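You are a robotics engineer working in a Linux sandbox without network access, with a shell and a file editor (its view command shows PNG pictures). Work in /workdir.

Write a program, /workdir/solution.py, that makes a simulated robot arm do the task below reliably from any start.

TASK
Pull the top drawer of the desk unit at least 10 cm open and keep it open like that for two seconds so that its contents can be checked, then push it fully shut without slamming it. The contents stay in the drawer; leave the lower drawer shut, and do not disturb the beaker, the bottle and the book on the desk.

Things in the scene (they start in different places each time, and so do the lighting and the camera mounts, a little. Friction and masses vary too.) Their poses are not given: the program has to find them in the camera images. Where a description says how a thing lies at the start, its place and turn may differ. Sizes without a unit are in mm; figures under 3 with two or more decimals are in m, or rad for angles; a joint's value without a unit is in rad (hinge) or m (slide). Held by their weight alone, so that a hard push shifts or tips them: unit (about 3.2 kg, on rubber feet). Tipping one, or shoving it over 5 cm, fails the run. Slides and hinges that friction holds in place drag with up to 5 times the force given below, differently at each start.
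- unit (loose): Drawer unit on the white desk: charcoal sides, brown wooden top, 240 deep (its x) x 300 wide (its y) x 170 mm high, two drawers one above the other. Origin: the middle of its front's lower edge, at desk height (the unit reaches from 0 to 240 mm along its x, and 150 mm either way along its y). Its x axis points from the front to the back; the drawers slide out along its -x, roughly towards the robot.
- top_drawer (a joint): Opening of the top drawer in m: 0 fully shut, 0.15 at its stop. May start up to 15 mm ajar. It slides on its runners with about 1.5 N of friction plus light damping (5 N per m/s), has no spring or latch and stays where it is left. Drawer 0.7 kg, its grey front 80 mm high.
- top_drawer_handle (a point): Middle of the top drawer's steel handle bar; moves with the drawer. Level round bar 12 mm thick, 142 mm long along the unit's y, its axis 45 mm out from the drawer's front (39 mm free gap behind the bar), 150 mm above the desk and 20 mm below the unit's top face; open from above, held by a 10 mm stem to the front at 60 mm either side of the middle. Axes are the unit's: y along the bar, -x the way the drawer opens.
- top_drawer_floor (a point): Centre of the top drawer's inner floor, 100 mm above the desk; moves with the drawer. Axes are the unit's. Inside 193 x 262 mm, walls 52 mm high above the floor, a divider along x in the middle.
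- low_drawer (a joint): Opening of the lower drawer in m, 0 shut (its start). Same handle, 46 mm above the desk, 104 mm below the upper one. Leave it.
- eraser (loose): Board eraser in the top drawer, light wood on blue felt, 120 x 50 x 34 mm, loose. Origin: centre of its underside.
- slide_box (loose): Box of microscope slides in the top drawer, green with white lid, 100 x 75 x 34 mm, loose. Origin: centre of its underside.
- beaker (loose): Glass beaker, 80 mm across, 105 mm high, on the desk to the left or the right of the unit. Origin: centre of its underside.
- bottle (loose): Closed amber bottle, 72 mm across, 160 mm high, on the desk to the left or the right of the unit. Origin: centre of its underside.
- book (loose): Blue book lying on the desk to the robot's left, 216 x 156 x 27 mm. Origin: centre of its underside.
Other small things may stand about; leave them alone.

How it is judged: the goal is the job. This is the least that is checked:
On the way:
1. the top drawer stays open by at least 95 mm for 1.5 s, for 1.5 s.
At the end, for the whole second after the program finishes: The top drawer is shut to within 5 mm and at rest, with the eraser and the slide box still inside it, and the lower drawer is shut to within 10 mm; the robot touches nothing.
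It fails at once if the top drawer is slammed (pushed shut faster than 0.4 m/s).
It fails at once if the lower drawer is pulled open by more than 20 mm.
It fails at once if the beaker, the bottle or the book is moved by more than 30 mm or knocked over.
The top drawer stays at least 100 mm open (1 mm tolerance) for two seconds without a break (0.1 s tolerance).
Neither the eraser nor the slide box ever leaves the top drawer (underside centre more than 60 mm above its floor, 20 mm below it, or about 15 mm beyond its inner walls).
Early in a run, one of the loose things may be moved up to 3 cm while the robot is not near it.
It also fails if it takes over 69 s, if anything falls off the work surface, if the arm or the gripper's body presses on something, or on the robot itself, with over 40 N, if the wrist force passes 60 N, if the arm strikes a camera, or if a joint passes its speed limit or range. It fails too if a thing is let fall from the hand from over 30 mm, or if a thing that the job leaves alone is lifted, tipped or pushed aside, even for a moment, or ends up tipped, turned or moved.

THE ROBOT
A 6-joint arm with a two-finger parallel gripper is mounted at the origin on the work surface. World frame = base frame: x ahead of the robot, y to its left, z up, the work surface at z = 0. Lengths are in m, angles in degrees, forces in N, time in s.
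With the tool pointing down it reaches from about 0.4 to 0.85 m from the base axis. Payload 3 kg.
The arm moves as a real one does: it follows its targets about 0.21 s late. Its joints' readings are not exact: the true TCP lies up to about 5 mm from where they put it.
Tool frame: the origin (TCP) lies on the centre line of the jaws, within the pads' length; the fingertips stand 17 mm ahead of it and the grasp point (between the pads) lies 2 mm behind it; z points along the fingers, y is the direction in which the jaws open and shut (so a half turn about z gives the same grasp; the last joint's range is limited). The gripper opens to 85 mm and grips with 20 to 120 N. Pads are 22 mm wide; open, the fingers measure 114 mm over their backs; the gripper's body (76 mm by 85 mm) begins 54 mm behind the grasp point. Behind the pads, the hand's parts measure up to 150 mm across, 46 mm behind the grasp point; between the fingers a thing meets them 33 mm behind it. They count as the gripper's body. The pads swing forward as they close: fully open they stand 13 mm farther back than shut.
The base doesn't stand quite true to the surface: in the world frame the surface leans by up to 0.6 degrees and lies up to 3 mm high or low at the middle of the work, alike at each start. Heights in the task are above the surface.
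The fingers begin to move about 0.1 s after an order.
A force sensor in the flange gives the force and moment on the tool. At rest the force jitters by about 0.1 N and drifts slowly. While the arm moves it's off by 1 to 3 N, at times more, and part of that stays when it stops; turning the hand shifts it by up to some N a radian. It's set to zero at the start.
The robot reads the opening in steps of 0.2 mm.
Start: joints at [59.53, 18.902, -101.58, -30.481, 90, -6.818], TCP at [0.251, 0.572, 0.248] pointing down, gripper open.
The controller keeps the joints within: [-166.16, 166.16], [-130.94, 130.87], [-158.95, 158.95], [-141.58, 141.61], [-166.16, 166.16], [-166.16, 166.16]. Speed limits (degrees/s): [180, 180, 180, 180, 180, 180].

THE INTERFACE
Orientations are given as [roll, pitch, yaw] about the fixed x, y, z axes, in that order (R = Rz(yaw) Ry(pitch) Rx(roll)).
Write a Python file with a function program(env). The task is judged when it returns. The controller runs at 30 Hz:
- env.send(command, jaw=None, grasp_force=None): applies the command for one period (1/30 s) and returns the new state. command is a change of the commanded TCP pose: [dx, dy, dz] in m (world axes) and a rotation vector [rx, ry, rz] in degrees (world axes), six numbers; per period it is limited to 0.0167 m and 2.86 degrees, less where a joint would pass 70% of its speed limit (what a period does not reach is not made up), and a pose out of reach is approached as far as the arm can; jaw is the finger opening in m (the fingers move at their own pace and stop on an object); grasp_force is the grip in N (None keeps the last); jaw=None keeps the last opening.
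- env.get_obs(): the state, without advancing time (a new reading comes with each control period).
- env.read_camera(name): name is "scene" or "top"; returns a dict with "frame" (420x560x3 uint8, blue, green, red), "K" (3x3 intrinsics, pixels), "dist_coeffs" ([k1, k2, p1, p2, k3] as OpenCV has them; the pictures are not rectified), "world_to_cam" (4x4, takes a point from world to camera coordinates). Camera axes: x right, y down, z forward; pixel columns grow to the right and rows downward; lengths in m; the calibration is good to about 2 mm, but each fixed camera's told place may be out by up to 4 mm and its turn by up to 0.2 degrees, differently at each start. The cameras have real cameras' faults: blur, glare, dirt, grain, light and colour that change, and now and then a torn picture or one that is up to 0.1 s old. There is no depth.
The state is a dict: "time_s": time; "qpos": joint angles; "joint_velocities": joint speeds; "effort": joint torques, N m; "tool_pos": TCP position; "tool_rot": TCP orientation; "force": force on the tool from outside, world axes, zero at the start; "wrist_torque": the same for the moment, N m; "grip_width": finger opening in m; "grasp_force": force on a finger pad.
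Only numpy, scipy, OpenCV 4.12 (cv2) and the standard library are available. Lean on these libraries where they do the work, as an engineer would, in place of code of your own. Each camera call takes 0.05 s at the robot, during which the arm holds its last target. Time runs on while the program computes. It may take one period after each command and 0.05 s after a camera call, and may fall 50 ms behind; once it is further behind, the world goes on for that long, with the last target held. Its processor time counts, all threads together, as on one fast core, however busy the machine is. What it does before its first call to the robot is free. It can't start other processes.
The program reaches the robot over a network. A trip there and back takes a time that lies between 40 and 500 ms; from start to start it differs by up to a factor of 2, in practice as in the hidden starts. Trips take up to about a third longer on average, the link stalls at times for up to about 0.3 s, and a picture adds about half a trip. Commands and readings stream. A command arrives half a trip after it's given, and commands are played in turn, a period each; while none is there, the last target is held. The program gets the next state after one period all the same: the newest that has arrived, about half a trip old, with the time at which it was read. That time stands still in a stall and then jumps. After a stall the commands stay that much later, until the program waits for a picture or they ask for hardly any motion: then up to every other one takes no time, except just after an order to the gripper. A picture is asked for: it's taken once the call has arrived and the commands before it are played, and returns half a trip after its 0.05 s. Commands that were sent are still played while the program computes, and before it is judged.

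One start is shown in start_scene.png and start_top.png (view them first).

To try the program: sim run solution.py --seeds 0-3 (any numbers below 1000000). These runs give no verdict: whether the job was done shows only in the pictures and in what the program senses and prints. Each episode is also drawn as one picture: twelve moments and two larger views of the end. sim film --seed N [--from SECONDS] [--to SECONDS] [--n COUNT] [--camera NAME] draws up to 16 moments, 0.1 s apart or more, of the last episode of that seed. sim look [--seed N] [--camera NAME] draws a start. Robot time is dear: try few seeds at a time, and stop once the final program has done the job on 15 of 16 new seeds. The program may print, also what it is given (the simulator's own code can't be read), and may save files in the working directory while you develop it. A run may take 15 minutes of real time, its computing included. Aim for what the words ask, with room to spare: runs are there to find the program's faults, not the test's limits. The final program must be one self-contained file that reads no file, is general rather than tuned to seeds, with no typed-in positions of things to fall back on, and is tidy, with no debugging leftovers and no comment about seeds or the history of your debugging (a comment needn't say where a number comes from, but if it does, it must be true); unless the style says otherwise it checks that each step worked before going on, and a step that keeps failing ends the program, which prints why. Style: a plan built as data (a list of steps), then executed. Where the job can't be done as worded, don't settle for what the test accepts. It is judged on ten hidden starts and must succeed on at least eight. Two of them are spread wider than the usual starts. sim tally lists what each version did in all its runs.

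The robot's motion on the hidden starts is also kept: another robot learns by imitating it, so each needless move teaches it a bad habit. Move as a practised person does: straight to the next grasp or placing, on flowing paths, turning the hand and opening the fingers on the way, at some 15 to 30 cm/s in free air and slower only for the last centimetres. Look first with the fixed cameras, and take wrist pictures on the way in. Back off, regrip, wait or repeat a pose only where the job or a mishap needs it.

View /workdir/start_scene.png

View /workdir/start_top.png

```bash
cd /workdir; ls -la; sim --help; nproc; python3 -c "import cv2,scipy,sys;print(cv2.__version__,scipy.__version__,sys.version)"
```

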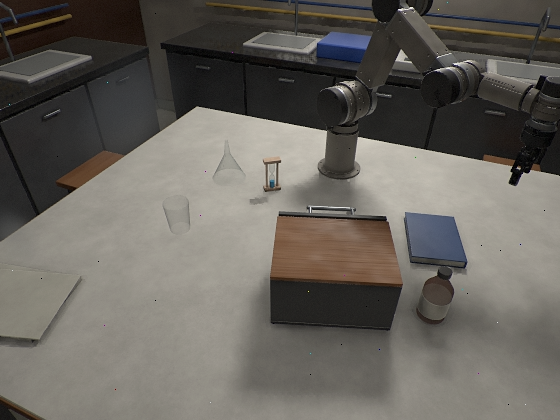

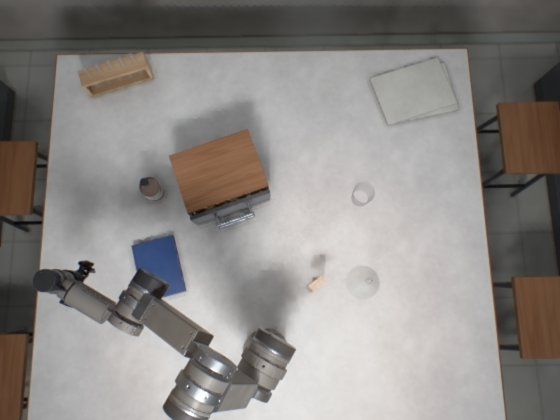

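```text
total 524
drwxr-xr-x  3 agent agent   4096 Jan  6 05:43 .
drwxr-xr-x 23 root  root    4096 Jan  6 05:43 ..
drwxr-xr-x  2 agent agent   4096 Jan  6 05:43 pics
-rw-r--r--  1 agent agent 295584 Jan  1  1970 start_scene.png
-rw-r--r--  1 agent agent 223594 Jan  1  1970 start_top.png
usage: sim [-h] {run,look,film,tally} ...

positional arguments:
  {run,look,film,tally}

options:
  -h, --help            show this help message and exit
4
4.12.0 1.16.1 3.13.15 (main, Aug  5 2026, 12:25:43) [GCC 15.3.0]
```

```bash
cd /workdir; sim run --help; sim look --help; sim film --help; ls pics
cat > grab.py <<'E'
import numpy as np, pickle, time, os
def program(env):
    o=env.get_obs(); print(o)
    d={'obs':o}
    for n in ['top','scene','top','scene']:
        c=env.read_camera(n); d.setdefault(n,[]).append(c); print(env.get_obs()['time_s'])
    for n in ['top','scene']:
        c=d[n][0]; print(n,c.keys(),c['K'],c['dist_coeffs'],c['world_to_cam'],np.linalg.inv(c['world_to_cam'])[:3,3])
    os.makedirs('data',exist_ok=True)
    pickle.dump(d,open('data/d_%d.pkl'%time.time_ns(),'wb'))
E
sim run grab.py --seeds 0-1; ls data pics
```

```text
usage: sim run [-h] [--seeds SEEDS] [--film] program

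positional arguments:
  program

options:
  -h, --help     show this help message and exit
  --seeds SEEDS
  --film
usage: sim look [-h] [--seed SEED] [--camera CAMERA]

options:
  -h, --help       show this help message and exit
  --seed SEED
  --camera CAMERA
usage: sim film [-h] [--seed SEED] [--from START] [--to STOP] [--n N]
                [--camera CAMERA]

options:
  -h, --help       show this help message and exit
  --seed SEED
  --from START
  --to STOP
  --n N
  --camera CAMERA
seed 0: ran (2.52 s)
  peaks (forces smoothed over 0.04 s; joint_speed as a share of its limit): {'wrist_N': 0.03, 'joint_speed': 0.0}
  printed:
    {'time_s': 0.0, 'qpos': array([  59.53386826,   18.92923702, -101.6002142 ,  -30.46226637,
             90.00021014,   -6.82003626]), 'joint_velocities': array([ 0.05127184, -0.02636686, -0.1161857 , -0.02676005, -0.09535331,
           -0.01375283]), 'effort': array([-1.05735688e-01, -3.71020358e+01,  2.30330107e+01, -5.69595104e+00,
           -1.04550671e-02,  2.24510796e-02]), 'tool_pos': array([0.25059699, 0.57232943, 0.24774371]), 'tool_rot': array([-1.79991813e+02,  6.66844938e-02,  6.63539092e+01]), 'force': array([0., 0., 0.]), 'wrist_torque': array([-4.02279082e-05, -5.66019520e-04,  3.42391094e-04]), 'grasp_force': 0.0, 'grip_width': 0.085337}
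    0.2167
    0.5333
    0.85
    1.1417
    top dict_keys(['frame', 'K', 'dist_coeffs', 'world_to_cam']) [[467.71375   0.      279.5    ]
     [  0.      467.71375 209.5    ]
     [  0.        0.        1.     ]] [0. 0. 0. 0. 0.] [[-0.01875278 -0.99981879  0.00327326 -0.0464785 ]
     [-0.98081759  0.01776088 -0.19411701  0.51680151]
     [ 0.19402369 -0.00685071 -0.98097292  1.70103449]
     [ 0.          0.          0.          1.        ]] [ 0.17597542 -0.04399564  1.76914087]
    scene dict_keys(['frame', 'K', 'dist_coeffs', 'world_to_cam']) [[403.4275       0.         281.775     ]
     [  0.         403.29916667 209.22583333]
     [  0.           0.           1.        ]] [ 7.630e-03 -4.988e-02 -9.000e-05 -4.700e-04  3.309e-02] [[-0.40262675  0.91535605  0.00387328  0.23393432]
     [ 0.56472373  0.25172401 -0.78595301 -0.18738121]
     [-0.72040184 -0.31425837 -0.6182741   1.60335255]
     [ 0.          0.          0.          1.        ]] [1.35506496 0.33690212 0.84313244]
seed 1: ran (2.43 s)
  peaks (forces smoothed over 0.04 s; joint_speed as a share of its limit): {'wrist_N': 0.03, 'joint_speed': 0.0}
  printed:
    {'time_s': 0.0, 'qpos': array([  59.53472532,   18.93002247, -101.60140944,  -30.46311948,
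             90.00045225,   -6.81776931]), 'joint_velocities': array([-0.01590703,  0.02098956, -0.1018576 ,  0.00962818,  0.09158454,
            0.07101148]), 'effort': array([ -0.0935681 , -37.17561308,  23.06078133,  -5.68761833,
             0.05154823,   0.05225833]), 'tool_pos': array([0.25058515, 0.57232934, 0.24772816]), 'tool_rot': array([-1.79991441e+02,  6.77756874e-02,  6.63524994e+01]), 'force': array([0., 0., 0.]), 'wrist_torque': array([0.00656049, 0.00437341, 0.00247206]), 'grasp_force': 0.0, 'grip_width': 0.085337}
    0.1917
    0.4833
    0.7667
    1.0583
    top dict_keys(['frame', 'K', 'dist_coeffs', 'world_to_cam']) [[467.71375   0.      279.5    ]
     [  0.      467.71375 209.5    ]
     [  0.        0.        1.     ]] [0. 0. 0. 0. 0.] [[-0.03447471 -0.99940207 -0.00264581 -0.02374536]
     [-0.97940567  0.03431166 -0.19896545  0.51543622]
     [ 0.19893726 -0.00426795 -0.98000293  1.72380292]
     [ 0.          0.          0.          1.        ]] [ 0.16107391 -0.03405953  1.79182309]
    scene dict_keys(['frame', 'K', 'dist_coeffs', 'world_to_cam']) [[403.4275       0.         281.775     ]
     [  0.         403.29916667 209.22583333]
     [  0.           0.           1.        ]] [ 7.630e-03 -4.988e-02 -9.000e-05 -4.700e-04  3.309e-02] [[-0.37396109  0.9274352   0.00412886  0.21217627]
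     [ 0.5609438   0.22972495 -0.79534175 -0.19171204]
     [-0.73857644 -0.29511081 -0.60614722  1.58398965]
     [ 0.          0.          0.          1.        ]] [1.35678279 0.31471377 0.80677829]
2 run
data:
d_1799214225754425162.pkl
d_1799214225885918350.pkl

pics:
```

```bash
cd /workdir; sim look --seed 2; sim look --seed 2 --camera top; ls pics .; cat > grab.py <<'E'
import numpy as np, pickle, time, os
def program(env):
    d={'obs':env.get_obs()}
    for n in ['top','scene']:
        d[n]=[env.read_camera(n)]
    pickle.dump(d,open('data/d_%d.pkl'%time.time_ns(),'wb'))
E
sim run grab.py --seeds 2-15 | grep ran; ls data | wc -l
```

```text
picture: /workdir/pics/look_1.png
picture: /workdir/pics/look_2.png
.:
data
grab.py
pics
start_scene.png
start_top.png

pics:
look_1.png
look_2.png
seed 2: ran (2.25 s)
seed 3: ran (2.04 s)
seed 4: ran (2.13 s)
seed 5: ran (2.07 s)
seed 6: ran (2.13 s)
seed 7: ran (1.94 s)
seed 8: ran (2.01 s)
seed 9: ran (1.86 s)
seed 10: ran (1.89 s)
seed 11: ran (2.21 s)
seed 12: ran (2.26 s)
seed 13: ran (1.87 s)
seed 14: ran (1.85 s)
seed 15: ran (2.18 s)
16
```

```bash
cd /workdir; cat > mont.py <<'E'
import pickle,glob,cv2,numpy as np
D=[pickle.load(open(f,'rb')) for f in sorted(glob.glob('data/d_*.pkl'))]
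for n in ['top','scene']:
    ims=[d[n][0]['frame'] for d in D]
    cv2.imwrite(f'pics/m_{n}.png',np.vstack([np.hstack(ims[i:i+4]) for i in range(0,16,4)]))
E
python3 mont.py
```

View /workdir/pics/m_top.png

View /workdir/pics/m_scene.png

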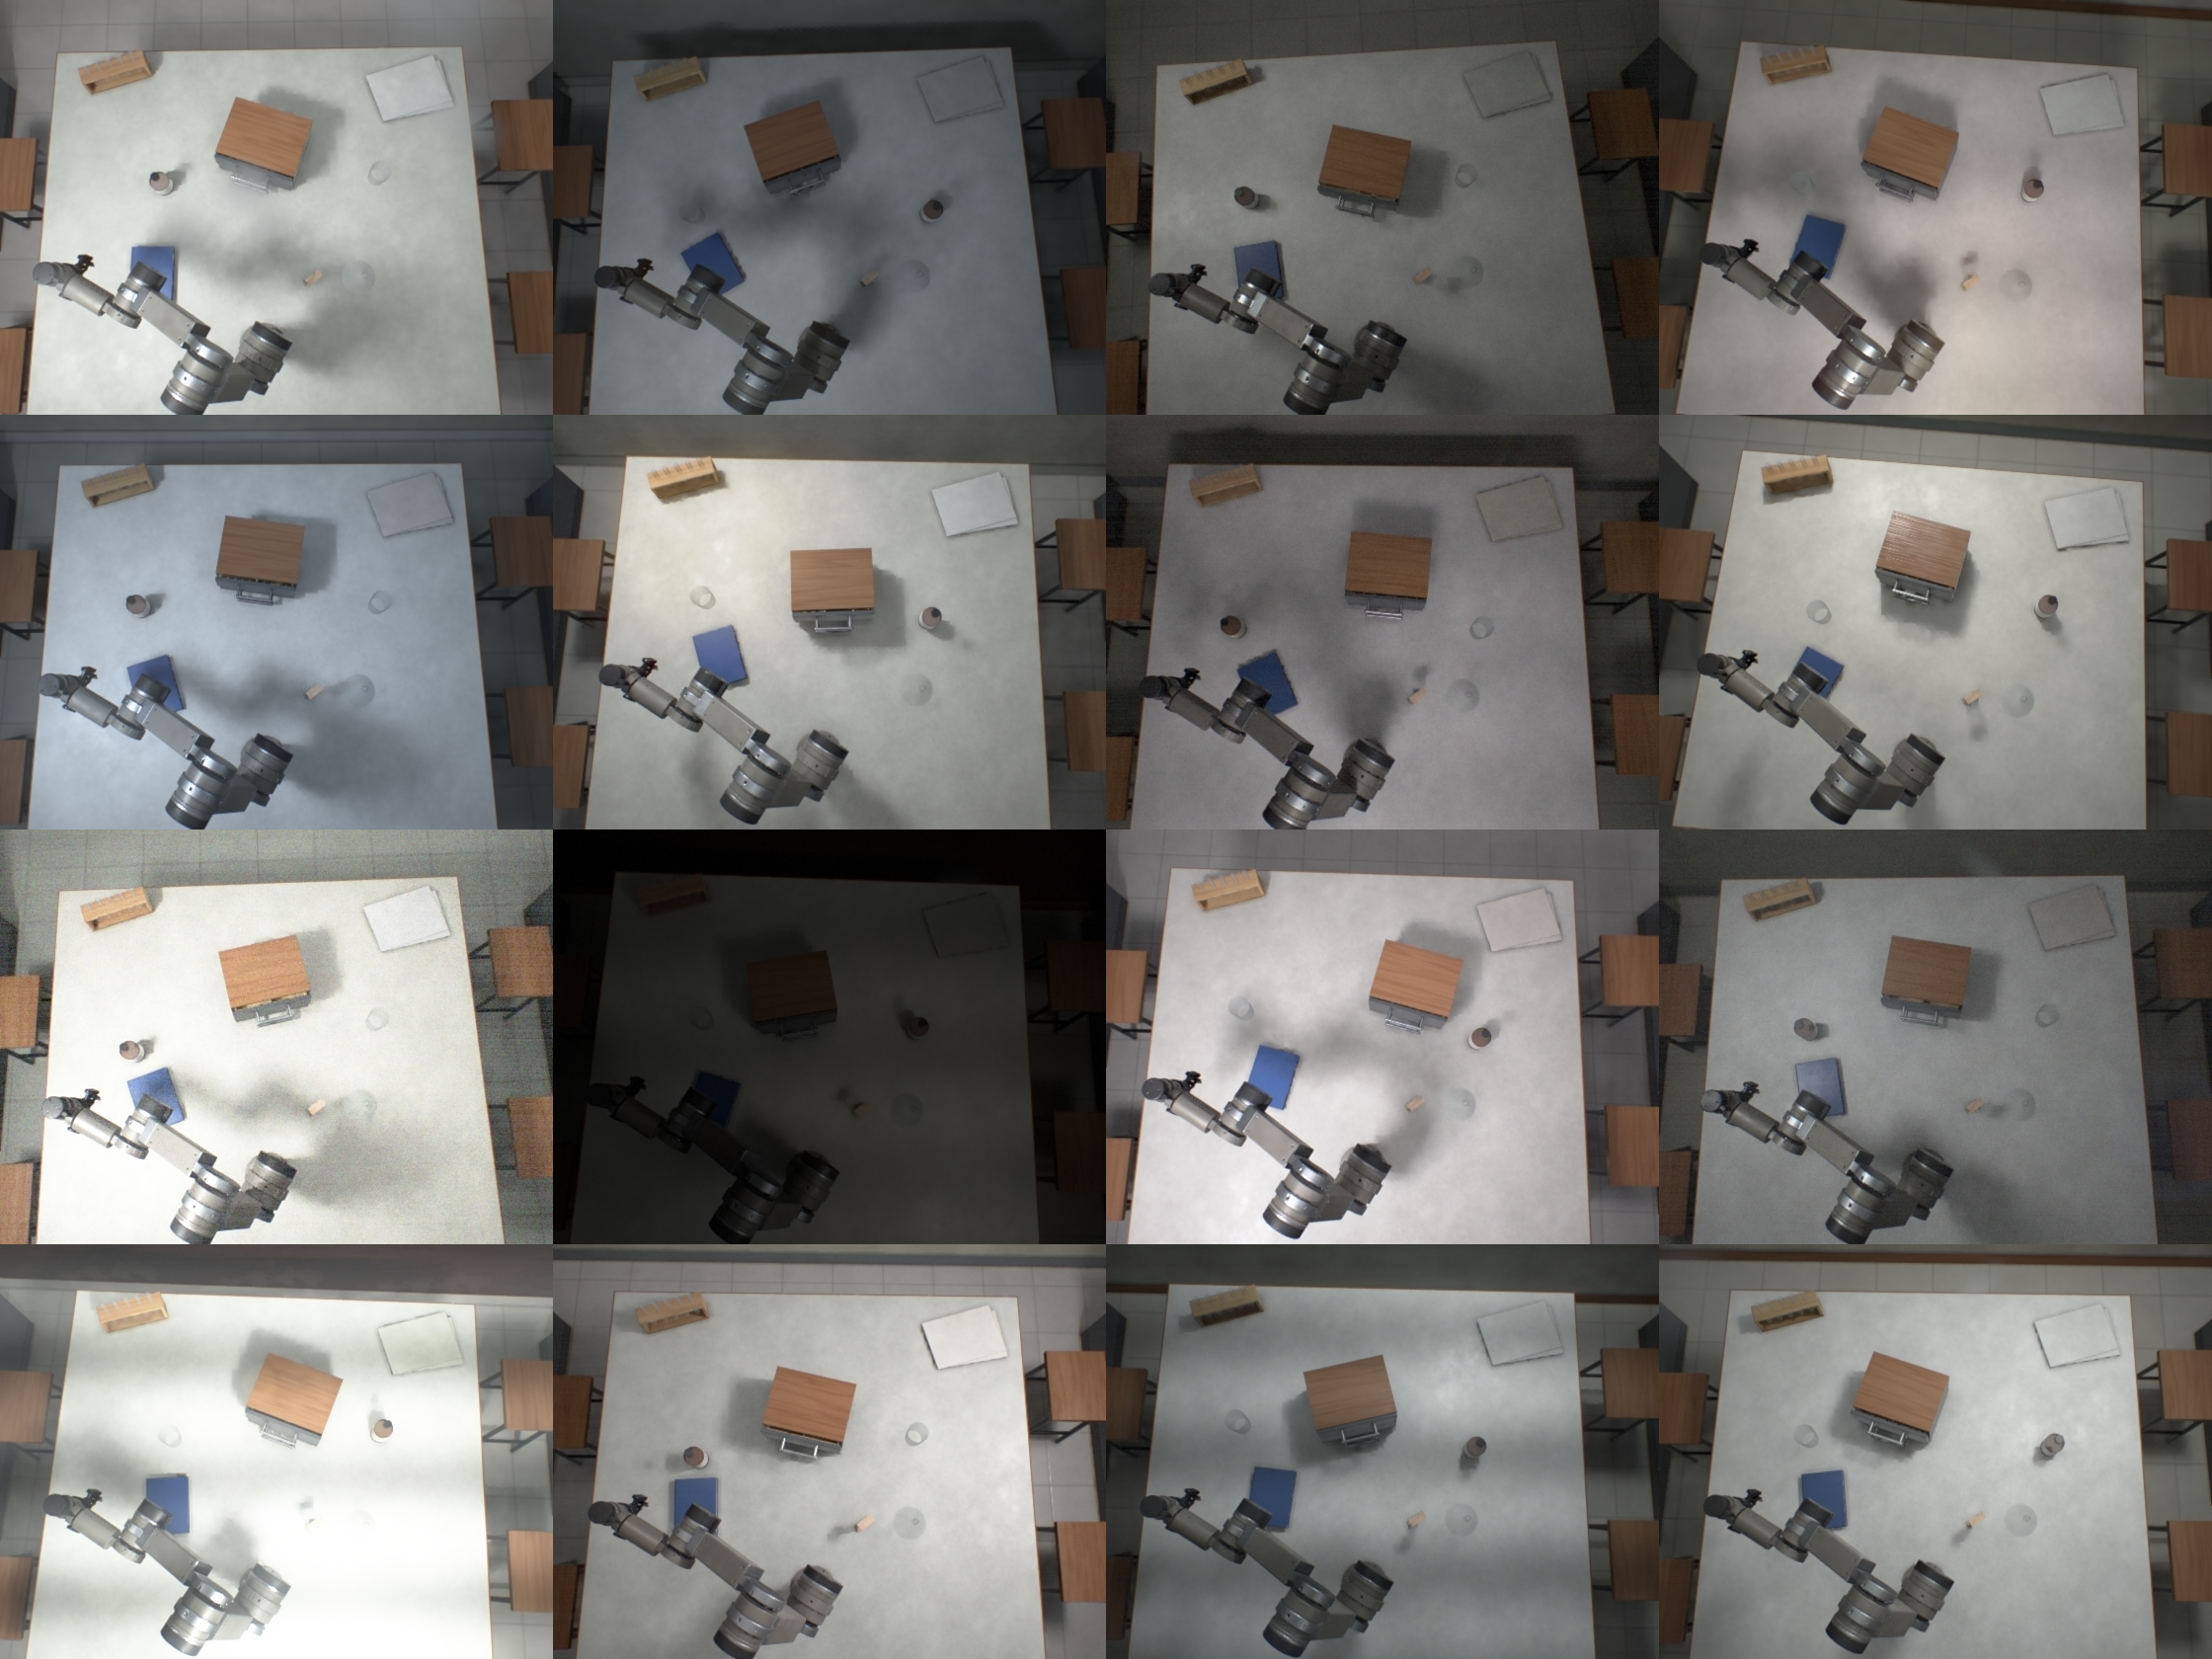

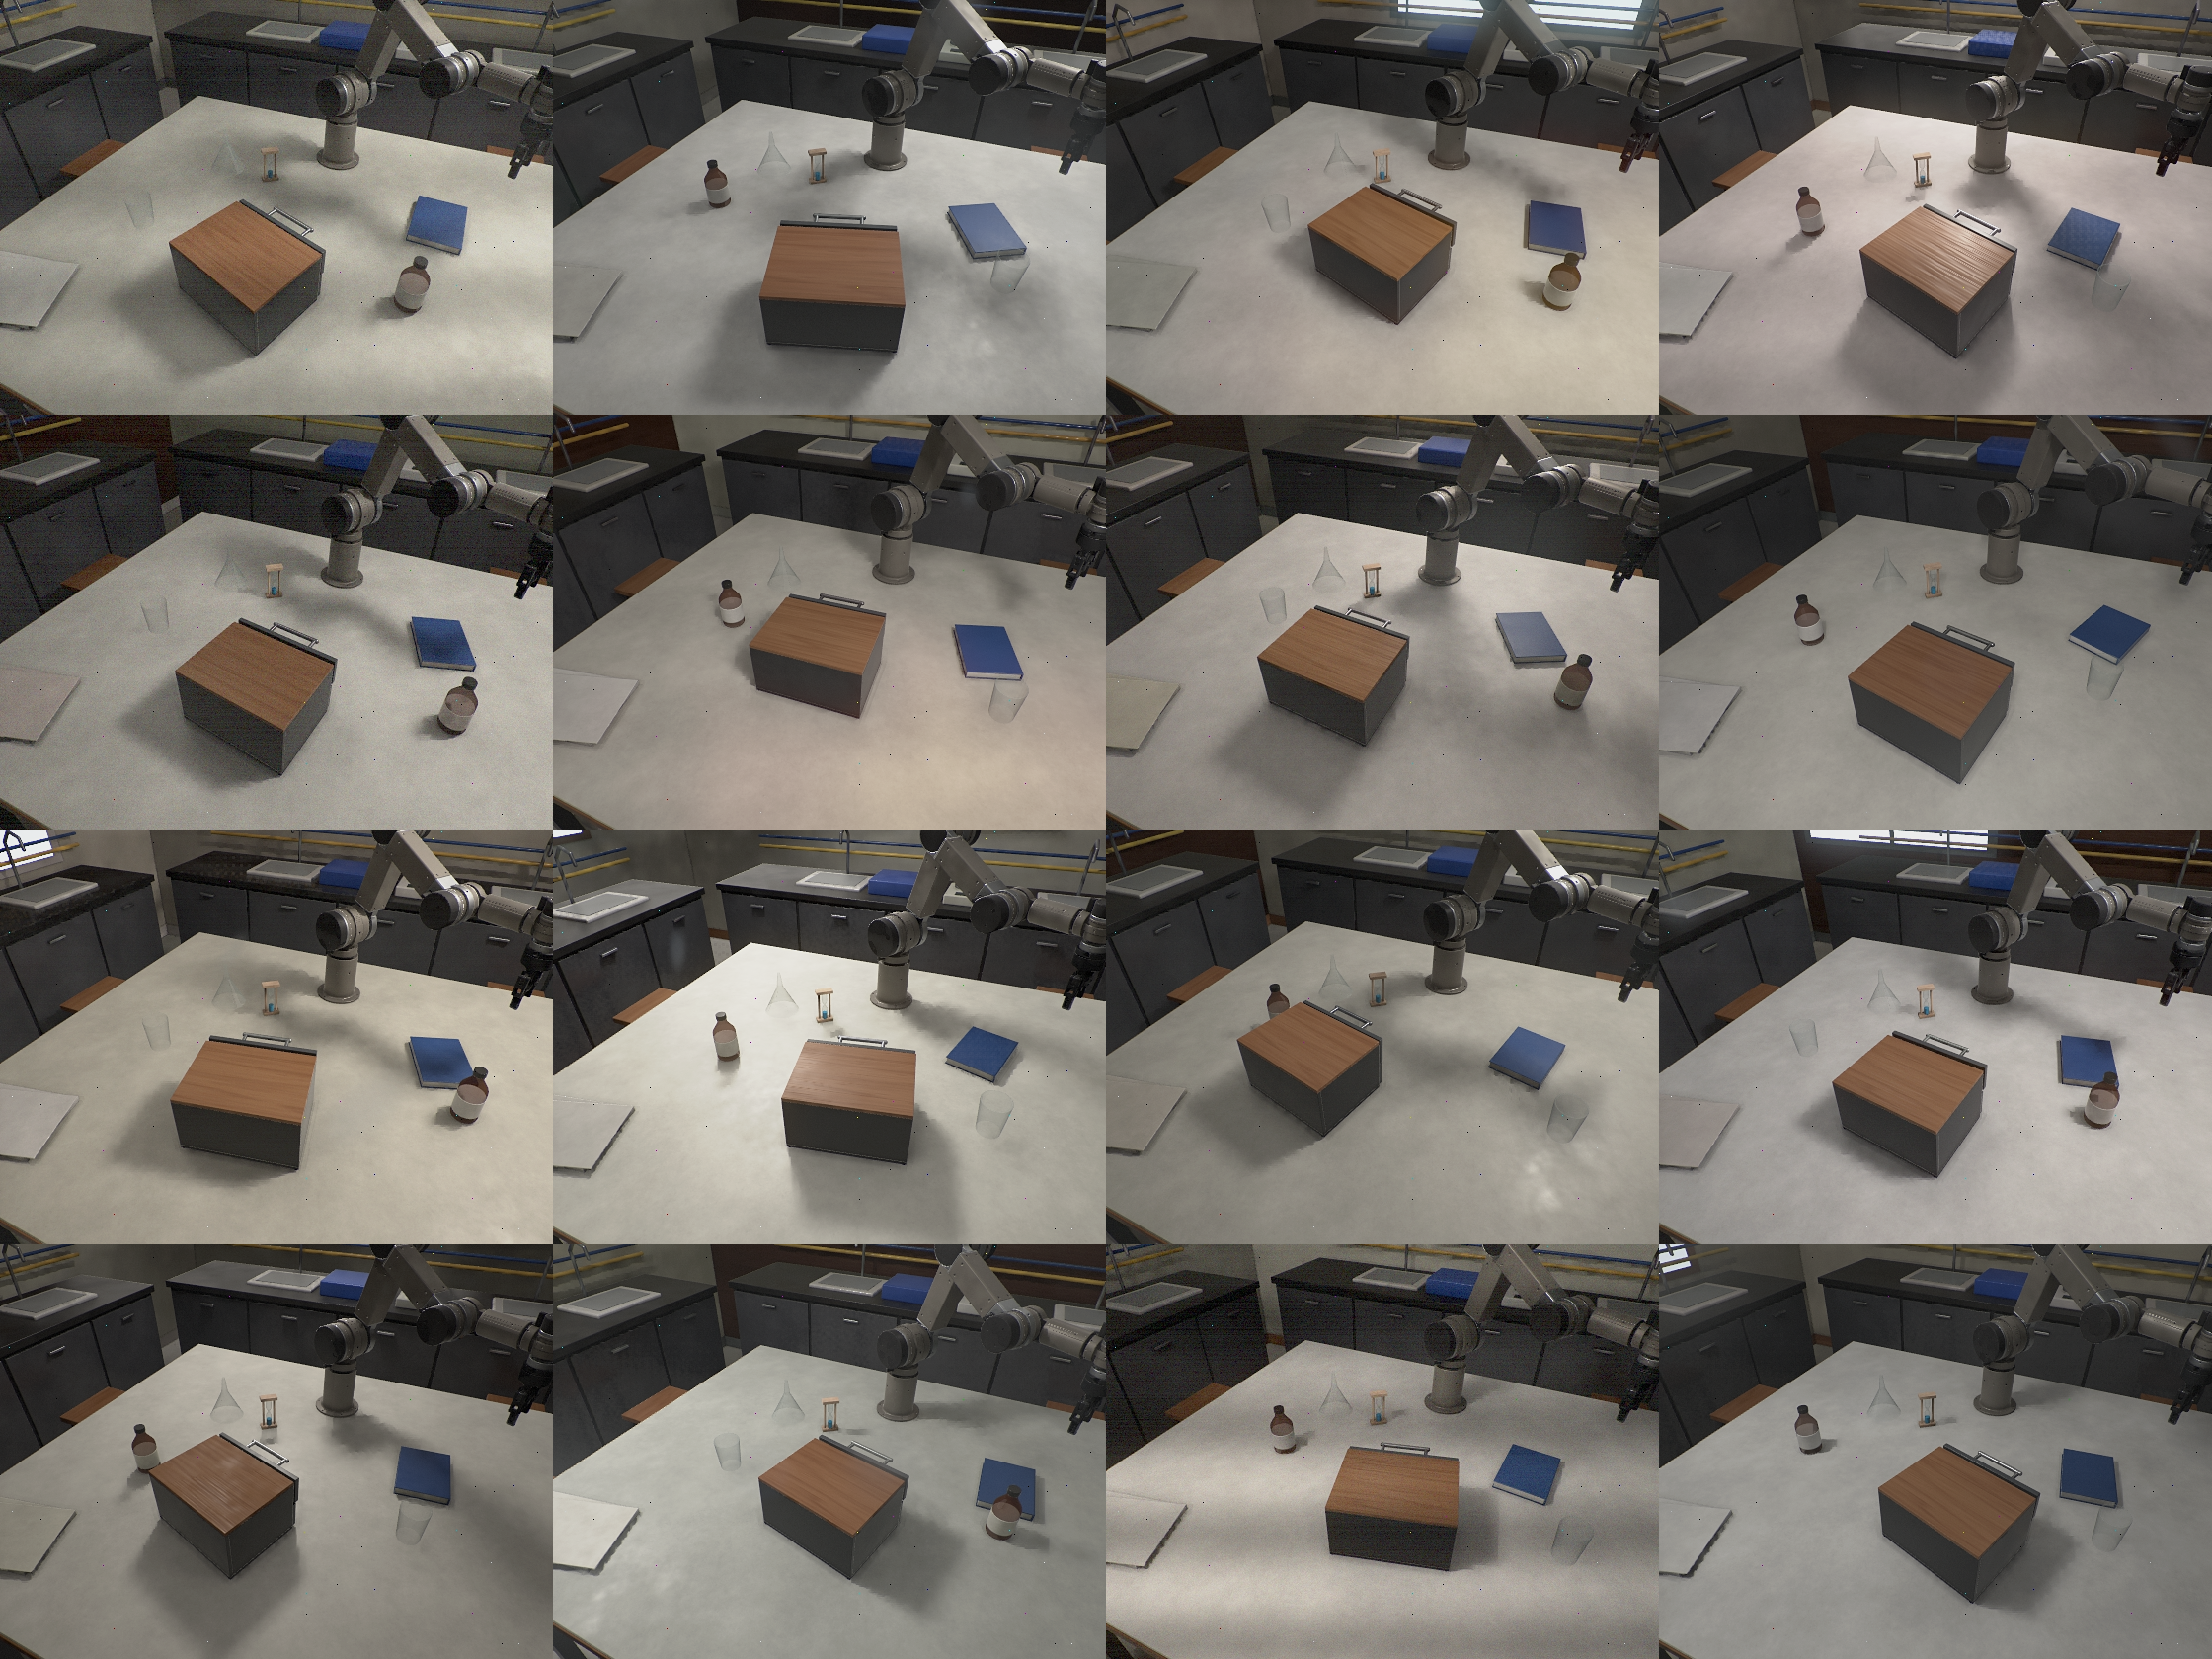

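```bash
cd /workdir; cat > v1.py <<'E'
import pickle,glob,cv2,numpy as np
D=[pickle.load(open(f,'rb')) for f in sorted(glob.glob('data/d_*.pkl'))]
def project(c,P):
    T=c['world_to_cam'];P=np.asarray(P,float)
    uv,_=cv2.projectPoints(P.reshape(-1,3),cv2.Rodrigues(T[:3,:3])[0],T[:3,3],c['K'],np.asarray(c['dist_coeffs'],float))
    return uv.reshape(P.shape[:-1]+(2,)).astype(np.float32)
rows=[]
for i in [0,1,4,8,9,12]:
    r=[]
    for n in ['top','scene']:
        c=D[i][n][0]
        X,Y=np.meshgrid(np.arange(1.05,.5,-.001),np.arange(.25,-.3,-.001),indexing='ij')
        m=project(c,np.stack([X,Y,X*0+.17],-1))
        im=cv2.remap(c['frame'],m,None,cv2.INTER_CUBIC).astype(float)
        im=im/np.percentile(im,90)*220
        r.append(im.clip(0,255).astype('uint8'))
    rows.append(np.hstack(r))
cv2.imwrite('pics/r.png',np.vstack([np.hstack(rows[i:i+2]) for i in (0,2,4)]))
E
python3 v1.py
```

View /workdir/pics/r.png

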